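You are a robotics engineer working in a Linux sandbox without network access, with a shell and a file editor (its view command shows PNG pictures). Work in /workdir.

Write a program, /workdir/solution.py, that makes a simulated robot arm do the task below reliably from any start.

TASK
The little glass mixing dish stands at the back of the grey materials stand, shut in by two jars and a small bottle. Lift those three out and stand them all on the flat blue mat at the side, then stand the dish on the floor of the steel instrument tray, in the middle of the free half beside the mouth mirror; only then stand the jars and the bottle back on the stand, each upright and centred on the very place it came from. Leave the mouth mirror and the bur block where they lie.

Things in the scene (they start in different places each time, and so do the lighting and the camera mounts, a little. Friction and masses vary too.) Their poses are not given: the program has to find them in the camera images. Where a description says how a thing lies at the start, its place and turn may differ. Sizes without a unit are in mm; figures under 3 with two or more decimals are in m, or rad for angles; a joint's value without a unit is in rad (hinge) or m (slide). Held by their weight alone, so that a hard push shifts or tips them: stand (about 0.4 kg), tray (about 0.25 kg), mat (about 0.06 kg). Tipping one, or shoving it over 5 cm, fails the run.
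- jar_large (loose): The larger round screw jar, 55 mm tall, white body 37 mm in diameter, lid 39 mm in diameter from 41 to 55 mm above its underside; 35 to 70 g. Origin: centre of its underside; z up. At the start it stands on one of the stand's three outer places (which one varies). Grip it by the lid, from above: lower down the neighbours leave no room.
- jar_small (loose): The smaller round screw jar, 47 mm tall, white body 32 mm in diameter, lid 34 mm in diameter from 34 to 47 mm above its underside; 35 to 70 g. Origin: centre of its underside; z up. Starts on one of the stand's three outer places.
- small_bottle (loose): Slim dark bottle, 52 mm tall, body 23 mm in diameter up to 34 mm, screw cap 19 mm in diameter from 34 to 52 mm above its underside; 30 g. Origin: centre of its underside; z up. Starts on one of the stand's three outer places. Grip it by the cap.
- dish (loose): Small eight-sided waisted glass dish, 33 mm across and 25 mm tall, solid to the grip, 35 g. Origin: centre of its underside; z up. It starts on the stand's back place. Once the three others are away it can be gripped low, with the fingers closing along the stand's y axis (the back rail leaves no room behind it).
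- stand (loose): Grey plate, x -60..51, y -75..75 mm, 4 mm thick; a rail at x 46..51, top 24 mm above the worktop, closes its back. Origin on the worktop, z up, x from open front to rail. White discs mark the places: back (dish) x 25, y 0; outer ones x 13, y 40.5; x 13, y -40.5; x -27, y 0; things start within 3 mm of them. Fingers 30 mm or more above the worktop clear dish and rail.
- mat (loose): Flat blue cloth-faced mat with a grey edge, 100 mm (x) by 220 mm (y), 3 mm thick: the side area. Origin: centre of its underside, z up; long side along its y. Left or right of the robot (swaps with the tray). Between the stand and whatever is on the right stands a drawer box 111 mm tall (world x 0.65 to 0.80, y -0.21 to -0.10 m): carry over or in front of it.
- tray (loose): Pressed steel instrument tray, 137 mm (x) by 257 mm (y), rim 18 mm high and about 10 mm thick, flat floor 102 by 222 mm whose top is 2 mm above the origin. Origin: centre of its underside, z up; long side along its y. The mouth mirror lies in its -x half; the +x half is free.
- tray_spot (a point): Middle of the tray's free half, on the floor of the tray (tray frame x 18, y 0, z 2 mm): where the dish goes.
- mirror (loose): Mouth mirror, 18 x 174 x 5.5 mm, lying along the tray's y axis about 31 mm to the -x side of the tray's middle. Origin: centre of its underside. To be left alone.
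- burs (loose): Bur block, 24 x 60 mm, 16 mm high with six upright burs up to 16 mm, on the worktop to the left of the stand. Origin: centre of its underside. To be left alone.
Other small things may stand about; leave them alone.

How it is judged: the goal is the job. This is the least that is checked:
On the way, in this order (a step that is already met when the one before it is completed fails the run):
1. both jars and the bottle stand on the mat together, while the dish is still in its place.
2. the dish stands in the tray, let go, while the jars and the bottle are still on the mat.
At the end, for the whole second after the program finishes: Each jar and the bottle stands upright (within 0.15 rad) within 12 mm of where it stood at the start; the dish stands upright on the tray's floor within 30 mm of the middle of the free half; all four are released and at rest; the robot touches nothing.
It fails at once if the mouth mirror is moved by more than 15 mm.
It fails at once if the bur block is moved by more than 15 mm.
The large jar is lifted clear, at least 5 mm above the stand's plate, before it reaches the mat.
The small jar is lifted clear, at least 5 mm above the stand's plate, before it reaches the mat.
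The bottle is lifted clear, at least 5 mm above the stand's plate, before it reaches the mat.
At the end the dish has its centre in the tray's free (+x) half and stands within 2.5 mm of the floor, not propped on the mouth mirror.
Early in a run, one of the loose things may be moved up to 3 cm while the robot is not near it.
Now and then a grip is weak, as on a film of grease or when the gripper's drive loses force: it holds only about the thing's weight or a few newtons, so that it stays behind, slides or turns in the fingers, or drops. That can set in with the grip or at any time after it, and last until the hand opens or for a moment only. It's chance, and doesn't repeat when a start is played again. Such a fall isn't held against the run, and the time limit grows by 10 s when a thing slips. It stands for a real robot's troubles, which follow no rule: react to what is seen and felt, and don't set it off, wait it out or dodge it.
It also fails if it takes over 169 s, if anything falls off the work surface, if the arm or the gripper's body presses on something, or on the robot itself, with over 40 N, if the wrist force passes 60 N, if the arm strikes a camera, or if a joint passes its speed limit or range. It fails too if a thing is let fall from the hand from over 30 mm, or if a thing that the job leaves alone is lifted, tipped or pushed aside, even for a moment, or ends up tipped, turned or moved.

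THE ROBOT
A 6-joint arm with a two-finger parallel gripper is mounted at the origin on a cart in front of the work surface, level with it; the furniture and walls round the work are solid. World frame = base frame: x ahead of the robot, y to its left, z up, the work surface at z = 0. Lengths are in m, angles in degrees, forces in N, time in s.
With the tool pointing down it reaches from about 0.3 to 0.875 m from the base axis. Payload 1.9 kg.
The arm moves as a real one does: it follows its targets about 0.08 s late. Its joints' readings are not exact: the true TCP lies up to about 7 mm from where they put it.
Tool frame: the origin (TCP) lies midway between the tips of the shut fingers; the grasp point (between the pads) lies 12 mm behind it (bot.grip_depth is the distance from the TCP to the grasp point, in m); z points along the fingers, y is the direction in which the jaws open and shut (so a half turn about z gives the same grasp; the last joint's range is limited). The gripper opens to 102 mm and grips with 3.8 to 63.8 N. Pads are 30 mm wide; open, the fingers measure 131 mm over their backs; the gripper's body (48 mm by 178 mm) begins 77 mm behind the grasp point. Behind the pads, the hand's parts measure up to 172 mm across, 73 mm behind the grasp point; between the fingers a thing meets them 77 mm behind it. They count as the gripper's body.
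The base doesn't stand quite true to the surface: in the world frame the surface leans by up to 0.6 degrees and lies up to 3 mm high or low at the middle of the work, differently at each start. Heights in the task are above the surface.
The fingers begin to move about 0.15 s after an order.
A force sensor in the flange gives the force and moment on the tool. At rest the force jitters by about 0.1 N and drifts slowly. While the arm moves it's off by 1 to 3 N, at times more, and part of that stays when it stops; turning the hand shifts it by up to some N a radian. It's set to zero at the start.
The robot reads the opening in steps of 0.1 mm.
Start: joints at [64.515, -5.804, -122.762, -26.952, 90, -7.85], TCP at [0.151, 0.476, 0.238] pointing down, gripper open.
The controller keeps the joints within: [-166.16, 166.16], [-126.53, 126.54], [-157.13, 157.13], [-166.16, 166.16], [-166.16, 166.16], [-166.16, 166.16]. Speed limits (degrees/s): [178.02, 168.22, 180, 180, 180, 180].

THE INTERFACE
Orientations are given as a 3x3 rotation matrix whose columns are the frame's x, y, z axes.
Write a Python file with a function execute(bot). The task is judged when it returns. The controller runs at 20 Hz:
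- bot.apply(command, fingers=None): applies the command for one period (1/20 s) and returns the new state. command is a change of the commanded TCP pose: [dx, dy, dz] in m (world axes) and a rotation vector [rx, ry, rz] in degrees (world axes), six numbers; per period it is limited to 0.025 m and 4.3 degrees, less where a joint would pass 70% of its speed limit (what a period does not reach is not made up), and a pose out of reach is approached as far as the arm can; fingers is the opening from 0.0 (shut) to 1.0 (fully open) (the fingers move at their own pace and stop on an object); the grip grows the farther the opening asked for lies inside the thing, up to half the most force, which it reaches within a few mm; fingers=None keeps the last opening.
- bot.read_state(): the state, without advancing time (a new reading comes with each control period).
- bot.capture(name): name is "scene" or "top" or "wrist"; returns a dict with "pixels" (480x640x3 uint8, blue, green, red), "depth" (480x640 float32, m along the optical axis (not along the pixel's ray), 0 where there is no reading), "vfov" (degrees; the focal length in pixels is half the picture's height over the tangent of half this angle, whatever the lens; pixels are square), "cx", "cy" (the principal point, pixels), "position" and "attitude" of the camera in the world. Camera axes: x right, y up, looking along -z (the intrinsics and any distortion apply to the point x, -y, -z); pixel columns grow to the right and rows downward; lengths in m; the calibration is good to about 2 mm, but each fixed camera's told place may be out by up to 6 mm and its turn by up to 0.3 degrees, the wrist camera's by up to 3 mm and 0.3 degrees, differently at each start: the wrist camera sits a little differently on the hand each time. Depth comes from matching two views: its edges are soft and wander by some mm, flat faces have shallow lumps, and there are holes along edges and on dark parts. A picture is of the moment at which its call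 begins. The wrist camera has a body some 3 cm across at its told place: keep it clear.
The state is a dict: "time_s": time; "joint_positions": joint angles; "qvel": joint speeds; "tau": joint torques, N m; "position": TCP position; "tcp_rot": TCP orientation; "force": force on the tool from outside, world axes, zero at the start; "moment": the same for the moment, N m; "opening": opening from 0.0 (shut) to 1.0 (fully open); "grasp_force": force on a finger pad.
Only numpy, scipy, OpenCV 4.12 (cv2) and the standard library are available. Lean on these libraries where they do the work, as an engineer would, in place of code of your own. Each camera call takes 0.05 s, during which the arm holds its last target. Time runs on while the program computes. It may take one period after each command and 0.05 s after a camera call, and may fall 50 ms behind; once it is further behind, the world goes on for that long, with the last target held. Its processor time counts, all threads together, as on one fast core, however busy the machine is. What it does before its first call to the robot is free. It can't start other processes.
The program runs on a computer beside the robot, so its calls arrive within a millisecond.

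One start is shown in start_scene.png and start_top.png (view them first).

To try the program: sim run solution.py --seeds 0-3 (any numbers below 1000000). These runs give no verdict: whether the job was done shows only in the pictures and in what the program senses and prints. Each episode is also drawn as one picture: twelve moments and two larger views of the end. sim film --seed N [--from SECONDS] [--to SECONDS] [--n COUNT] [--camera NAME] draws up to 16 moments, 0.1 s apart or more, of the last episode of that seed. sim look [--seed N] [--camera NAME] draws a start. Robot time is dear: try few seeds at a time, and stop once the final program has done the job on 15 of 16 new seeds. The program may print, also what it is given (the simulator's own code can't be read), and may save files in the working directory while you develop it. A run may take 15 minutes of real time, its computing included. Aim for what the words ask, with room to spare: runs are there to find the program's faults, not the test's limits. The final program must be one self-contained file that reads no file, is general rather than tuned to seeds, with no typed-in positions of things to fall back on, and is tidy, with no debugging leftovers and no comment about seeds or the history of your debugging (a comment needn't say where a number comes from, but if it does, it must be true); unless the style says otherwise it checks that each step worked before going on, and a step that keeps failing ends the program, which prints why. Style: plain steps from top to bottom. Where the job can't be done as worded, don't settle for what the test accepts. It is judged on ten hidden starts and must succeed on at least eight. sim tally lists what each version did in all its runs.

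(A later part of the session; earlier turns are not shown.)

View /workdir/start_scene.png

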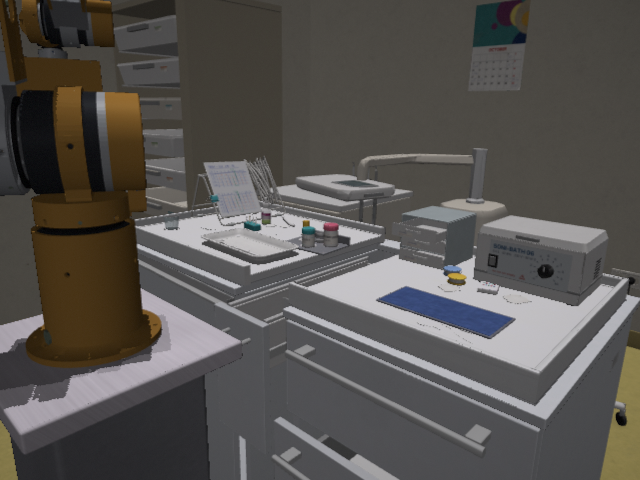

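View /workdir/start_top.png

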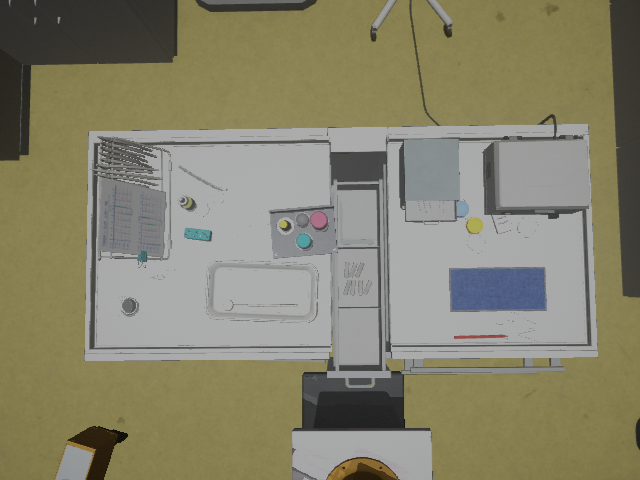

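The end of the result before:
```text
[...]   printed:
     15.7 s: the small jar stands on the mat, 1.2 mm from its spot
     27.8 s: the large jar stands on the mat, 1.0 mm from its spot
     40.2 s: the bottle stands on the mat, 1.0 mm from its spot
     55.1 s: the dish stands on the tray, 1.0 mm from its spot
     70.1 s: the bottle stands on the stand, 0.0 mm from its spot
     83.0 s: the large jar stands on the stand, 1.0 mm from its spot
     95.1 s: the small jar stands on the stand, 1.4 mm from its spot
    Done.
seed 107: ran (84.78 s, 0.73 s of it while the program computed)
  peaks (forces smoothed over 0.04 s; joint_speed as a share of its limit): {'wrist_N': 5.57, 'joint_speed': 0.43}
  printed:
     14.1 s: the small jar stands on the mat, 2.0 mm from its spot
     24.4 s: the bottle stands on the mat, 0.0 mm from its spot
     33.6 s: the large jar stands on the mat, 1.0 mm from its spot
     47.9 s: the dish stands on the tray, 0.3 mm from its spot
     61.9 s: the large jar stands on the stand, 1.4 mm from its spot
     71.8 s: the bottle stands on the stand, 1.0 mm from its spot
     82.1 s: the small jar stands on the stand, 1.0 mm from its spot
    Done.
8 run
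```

```bash
cd /workdir; sim run solution.py --seeds 108-115 | tee final2.txt | grep -v -E "drawn|stands on the (mat|stand), [012]\."; cat > sheet.py <<'E'
import re,cv2,numpy as np
for n in (1,2):
    T=[]
    for sd,p in re.findall(r'seed (\d+) drawn, picture: (\S+)',open(f'final{n}.txt').read()):
        im=cv2.imread(p)[675:]; im=np.hstack([cv2.resize(im[:,:600],(400,300)),cv2.resize(im[85:355,660:1170],(567,300))]); cv2.putText(im,sd,(5,290),0,1,(0,255,0),2); T.append(im)
    cv2.imwrite(f'd/s{n}.png',np.vstack([np.hstack(T[i:i+2]) for i in range(0,8,2)]))
E
python3 sheet.py
```

View /workdir/d/s1.png

View /workdir/d/s2.png

```text
seed 108: ran (92.99 s, 0.64 s of it while the program computed)
  peaks (forces smoothed over 0.04 s; joint_speed as a share of its limit): {'wrist_N': 8.29, 'joint_speed': 0.41}
  printed:
     56.1 s: the dish stands on the tray, 0.3 mm from its spot
    Done.
seed 109: ran (100.57 s, 0.82 s of it while the program computed)
  peaks (forces smoothed over 0.04 s; joint_speed as a share of its limit): {'wrist_N': 7.55, 'joint_speed': 0.42}
  printed:
     56.6 s: the dish stands on the tray, 0.0 mm from its spot
    Done.
seed 110: ran (100.6 s, 0.75 s of it while the program computed)
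  peaks (forces smoothed over 0.04 s; joint_speed as a share of its limit): {'wrist_N': 5.18, 'joint_speed': 0.41}
  printed:
     55.9 s: the dish stands on the tray, 1.0 mm from its spot
    Done.
seed 111: ran (97.55 s, 0.65 s of it while the program computed)
  peaks (forces smoothed over 0.04 s; joint_speed as a share of its limit): {'wrist_N': 6.08, 'joint_speed': 0.43}
  printed:
     27.2 s: the bottle stands on the mat, 4.3 mm from its spot
     54.9 s: the dish stands on the tray, 0.0 mm from its spot
    Done.
seed 112: ran (102.6 s, 0.85 s of it while the program computed)
  peaks (forces smoothed over 0.04 s; joint_speed as a share of its limit): {'wrist_N': 5.2, 'joint_speed': 0.43}
  printed:
     57.4 s: the dish stands on the tray, 1.0 mm from its spot
    Done.
seed 113: ran (83.93 s, 0.57 s of it while the program computed)
  peaks (forces smoothed over 0.04 s; joint_speed as a share of its limit): {'wrist_N': 4.95, 'joint_speed': 0.24}
  printed:
     47.6 s: the dish stands on the tray, 0.0 mm from its spot
    Done.
seed 114: ran (100.49 s, 1.04 s of it while the program computed)
  peaks (forces smoothed over 0.04 s; joint_speed as a share of its limit): {'wrist_N': 4.02, 'joint_speed': 0.39}
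  printed:
     55.6 s: the dish stands on the tray, 1.4 mm from its spot
    Done.
seed 115: ran (87.36 s, 0.66 s of it while the program computed)
  peaks (forces smoothed over 0.04 s; joint_speed as a share of its limit): {'wrist_N': 6.2, 'joint_speed': 0.43}
  printed:
     39.9 s: dish: poor grip, 4.2 N at 31 mm
     51.6 s: the dish stands on the tray, 0.0 mm from its spot
    Done.
8 run
```

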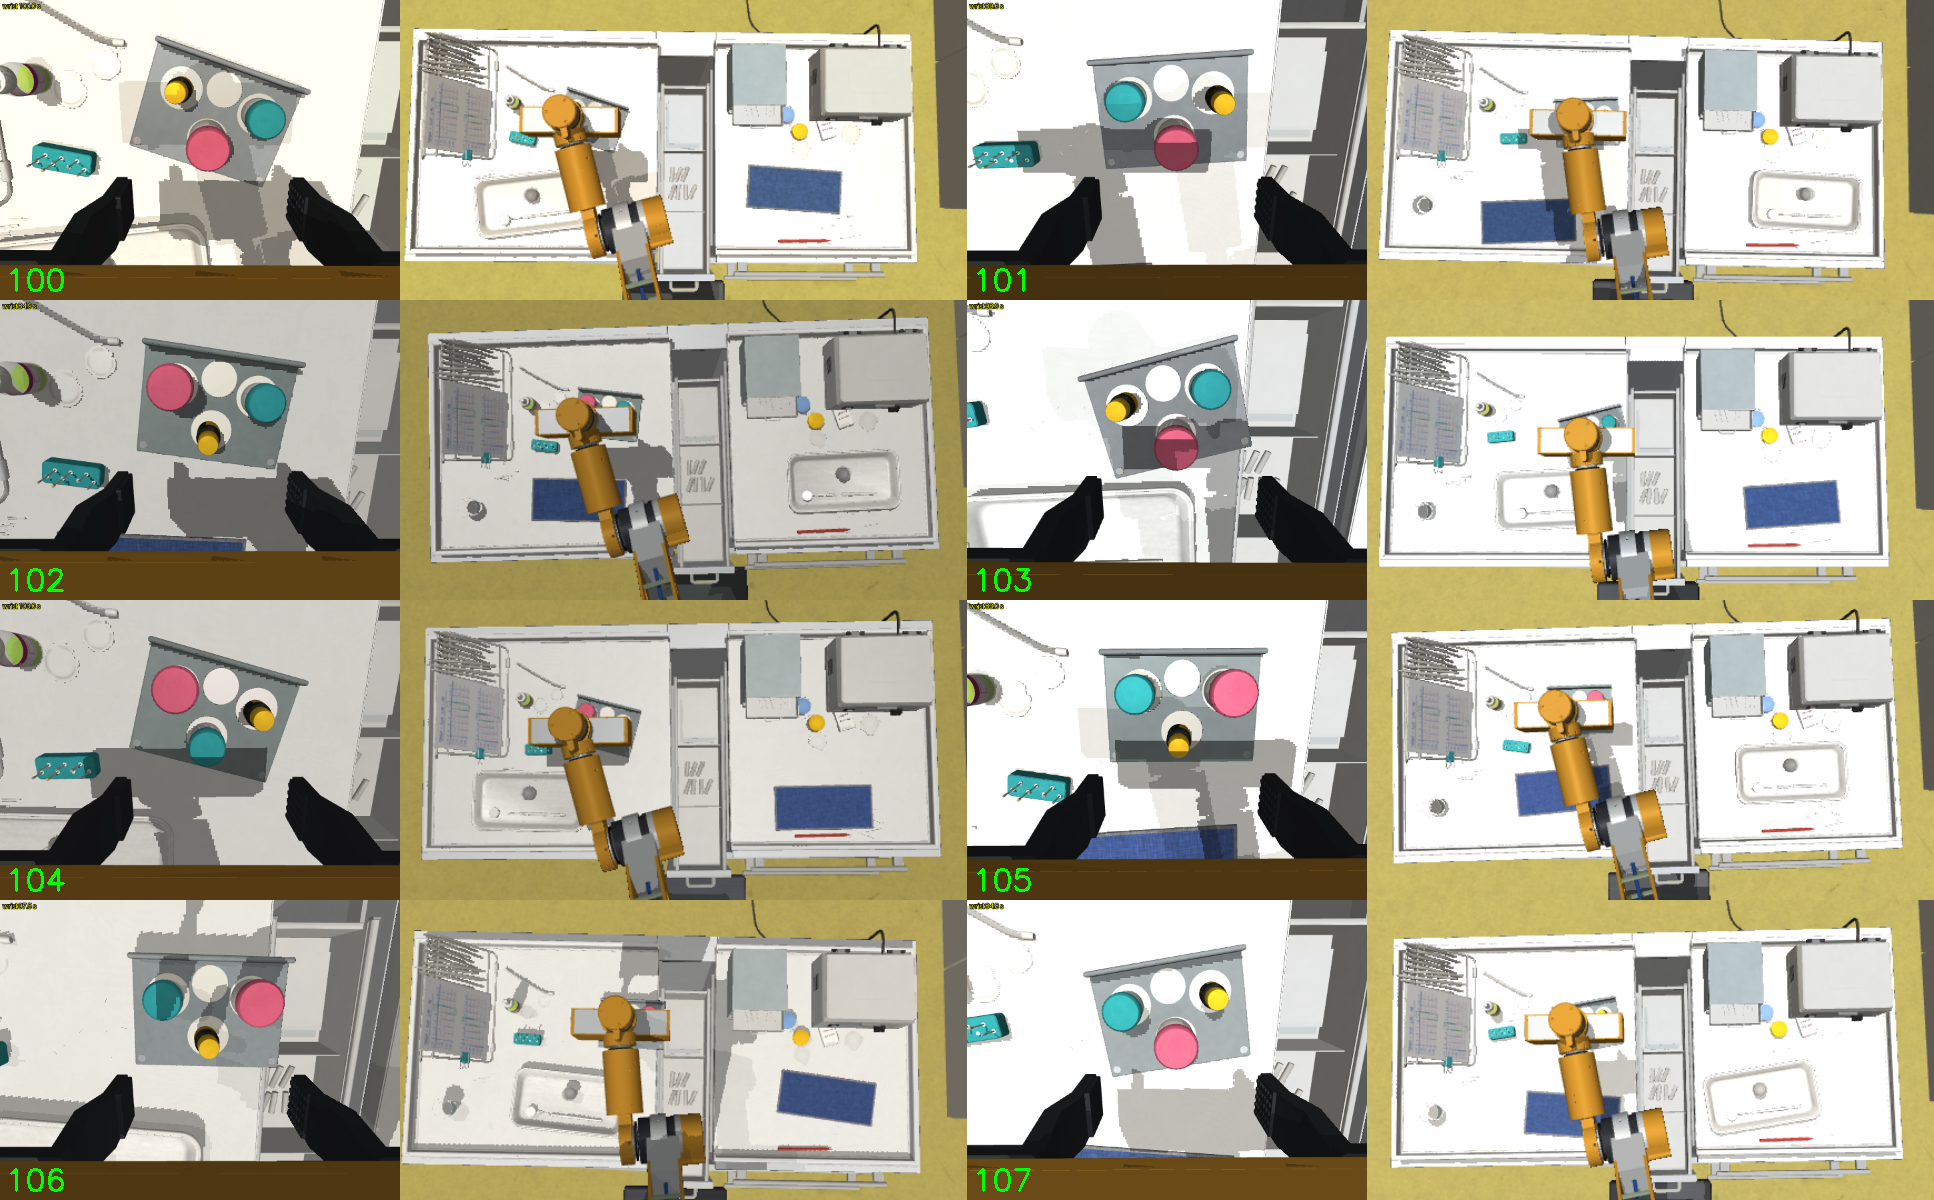

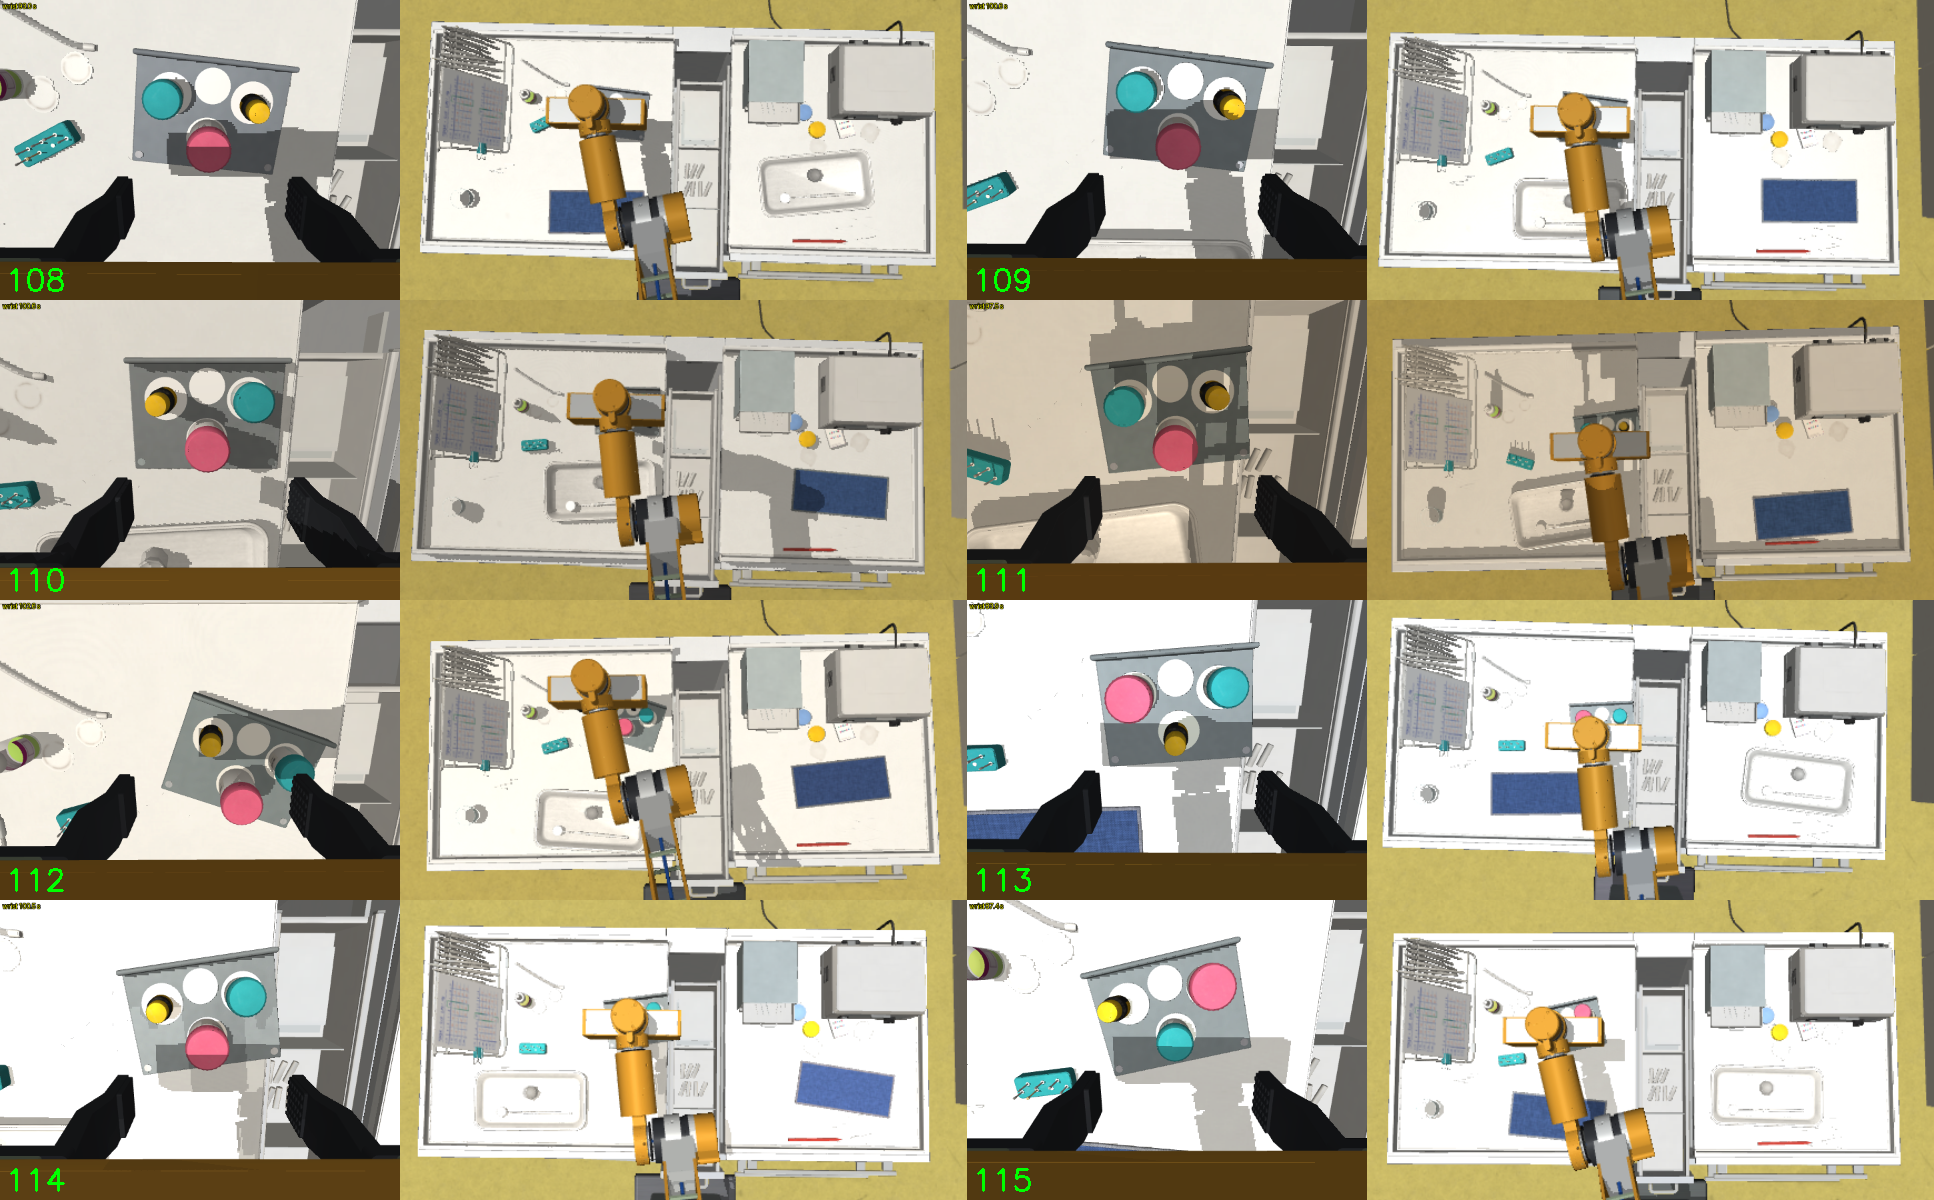

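```bash
cd /workdir; sim tally | tail -30; for k in stand tray mat; do cat final?.txt | grep "on the $k," | sed 's/.*, //;s/ mm.*//' | sort -n | tail -1; done; grep -c Done final?.txt; rm -rf d dev.py src.py probe.py v*.py off*.py dv.py dbg.py hooks.py inj*.py flip.py exp.py ev.py js.py im.py tr.py lg.py replay.py sheet.py run*.sh __pycache__; grep -n -i -E "debug|seed|open\(" solution.py; ls
```

```text
versions 1-5: 12 runs
version 6, dev.py: 1 runs, on seeds 1; peak wrist force 1 N, highest fall 2 mm, largest shift of a thing to be left alone 208 mm
version 7, dev.py: 1 runs, on seeds 1; peak wrist force 37 N, highest fall 21 mm, largest shift of a thing to be left alone 12 mm
version 8, dev.py: 1 runs, on seeds 3; peak wrist force 6 N, highest fall 0 mm, largest shift of a thing to be left alone 220 mm
version 9, dev.py: 1 runs, on seeds 5; peak wrist force 4 N, highest fall 2 mm, largest shift of a thing to be left alone 480 mm
version 10, dev.py: 1 runs, on seeds 5; peak wrist force 5 N, highest fall 1 mm, largest shift of a thing to be left alone 2 mm
version 11, dev.py: 1 runs, on seeds 2; peak wrist force 6 N, highest fall 0 mm, largest shift of a thing to be left alone 1 mm
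version 12, dev.py: 1 runs, on seeds 0; peak wrist force 7 N, highest fall 4 mm, largest shift of a thing to be left alone 2 mm
version 13, dev.py: 1 runs, on seeds 7; peak wrist force 6 N, highest fall 0 mm, largest shift of a thing to be left alone 2 mm
version 14, dev.py: 8 runs, on seeds 10-17; peak wrist force 8 N, highest fall 0 mm, largest shift of a thing to be left alone 3 mm
version 15, dev.py: 1 runs, on seeds 20; peak wrist force 6 N, highest fall 4 mm, largest shift of a thing to be left alone 4 mm
version 16, dev.py: 1 runs, on seeds 21; peak wrist force 10 N, highest fall 8 mm, largest shift of a thing to be left alone 1 mm
version 17, solution.py as it stands: 16 runs, on seeds 100-115; peak wrist force 8 N, highest fall 0 mm, largest shift of a thing to be left alone 13 mm
1.4
1.4
4.3
final1.txt:8
final2.txt:8
484:    def open(self, width):
491:        self.open(self.jaws)
504:        self.open(self.jaws)
507:        self.open(STROKE)
final1.txt
final2.txt
pics
solution.py
start_scene.png
start_top.png
```

```bash
cd /workdir; sim tally --help; sim tally | head; sim film --seed 108 --from 0 --to 93 --n 2 --camera top; sim look --seed 108 --camera top; python3 -c "
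import cv2,glob,os
for p in sorted(glob.glob('pics/*'),key=os.path.getmtime)[-2:]: print(p,cv2.imread(p).shape)"; grep -A12 "seed 108: ran" final2.txt; grep -A10 "seed 111: ran" final2.txt
```

```text
usage: sim tally [-h] [program]

positional arguments:
  program

options:
  -h, --help  show this help message and exit
versions 1-5: 12 runs
version 6, dev.py: 1 runs, on seeds 1; peak wrist force 1 N, highest fall 2 mm, largest shift of a thing to be left alone 208 mm
version 7, dev.py: 1 runs, on seeds 1; peak wrist force 37 N, highest fall 21 mm, largest shift of a thing to be left alone 12 mm
version 8, dev.py: 1 runs, on seeds 3; peak wrist force 6 N, highest fall 0 mm, largest shift of a thing to be left alone 220 mm
version 9, dev.py: 1 runs, on seeds 5; peak wrist force 4 N, highest fall 2 mm, largest shift of a thing to be left alone 480 mm
version 10, dev.py: 1 runs, on seeds 5; peak wrist force 5 N, highest fall 1 mm, largest shift of a thing to be left alone 2 mm
version 11, dev.py: 1 runs, on seeds 2; peak wrist force 6 N, highest fall 0 mm, largest shift of a thing to be left alone 1 mm
version 12, dev.py: 1 runs, on seeds 0; peak wrist force 7 N, highest fall 4 mm, largest shift of a thing to be left alone 2 mm
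version 13, dev.py: 1 runs, on seeds 7; peak wrist force 6 N, highest fall 0 mm, largest shift of a thing to be left alone 2 mm
version 14, dev.py: 8 runs, on seeds 10-17; peak wrist force 8 N, highest fall 0 mm, largest shift of a thing to be left alone 3 mm
picture: /workdir/pics/part_2_108.png
picture: /workdir/pics/look_1.png
pics/part_2_108.png (450, 1200, 3)
pics/look_1.png (480, 640, 3)
seed 108: ran (92.99 s, 0.64 s of it while the program computed)
  peaks (forces smoothed over 0.04 s; joint_speed as a share of its limit): {'wrist_N': 8.29, 'joint_speed': 0.41}
  printed:
     21.0 s: the small jar stands on the mat, 0.2 mm from its spot
     31.6 s: the bottle stands on the mat, 1.0 mm from its spot
     40.6 s: the large jar stands on the mat, 1.4 mm from its spot
     56.1 s: the dish stands on the tray, 0.3 mm from its spot
     70.2 s: the large jar stands on the stand, 1.0 mm from its spot
     80.0 s: the bottle stands on the stand, 1.0 mm from its spot
     90.4 s: the small jar stands on the stand, 1.0 mm from its spot
    Done.
seed 109: ran (100.57 s, 0.82 s of it while the program computed)
  peaks (forces smoothed over 0.04 s; joint_speed as a share of its limit): {'wrist_N': 7.55, 'joint_speed': 0.42}
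seed 111: ran (97.55 s, 0.65 s of it while the program computed)
  peaks (forces smoothed over 0.04 s; joint_speed as a share of its limit): {'wrist_N': 6.08, 'joint_speed': 0.43}
  printed:
     14.9 s: the small jar stands on the mat, 1.0 mm from its spot
     27.2 s: the bottle stands on the mat, 4.3 mm from its spot
     39.7 s: the large jar stands on the mat, 1.0 mm from its spot
     54.9 s: the dish stands on the tray, 0.0 mm from its spot
     70.1 s: the large jar stands on the stand, 0.0 mm from its spot
     83.0 s: the bottle stands on the stand, 1.4 mm from its spot
     95.0 s: the small jar stands on the stand, 1.0 mm from its spot
    Done.
```

```bash
cd /workdir; mkdir -p /tmp/c; for s in $(seq 100 115); do T=$(cat final?.txt | grep "seed $s: ran" | sed 's/.*ran (//;s/ s,.*//'); p=$(sim film --seed $s --from 0 --to $T --n 2 --camera top | sed 's/picture: //'); cp $p /tmp/c/top$s.png;  p=$(sim film --seed $s --from 4.3 --to $T --n 2 --camera wrist | sed 's/picture: //'); cp $p /tmp/c/wr$s.png; done; python3 - <<'E'
import cv2,numpy as np
T=[]
for s in range(100,116):
    im=cv2.imread(f'/tmp/c/top{s}.png'); a,b=[cv2.cvtColor(x,cv2.COLOR_BGR2GRAY) for x in (im[:,:600],im[:,600:])]
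    o=np.dstack([b,b,a])[95:355,65:575].copy(); cv2.putText(o,str(s),(5,250),0,.8,(0,160,0),2); T.append(o)
cv2.imwrite('/tmp/c/a.png',np.vstack([np.hstack(T[i:i+4]) for i in range(0,16,4)]))
E
cp $(sim film --seed 108 --from 3 --to 21 --n 16 --camera wrist | sed 's/picture: //') /tmp/c/b.png
```

View /tmp/c/a.png

View /tmp/c/b.png

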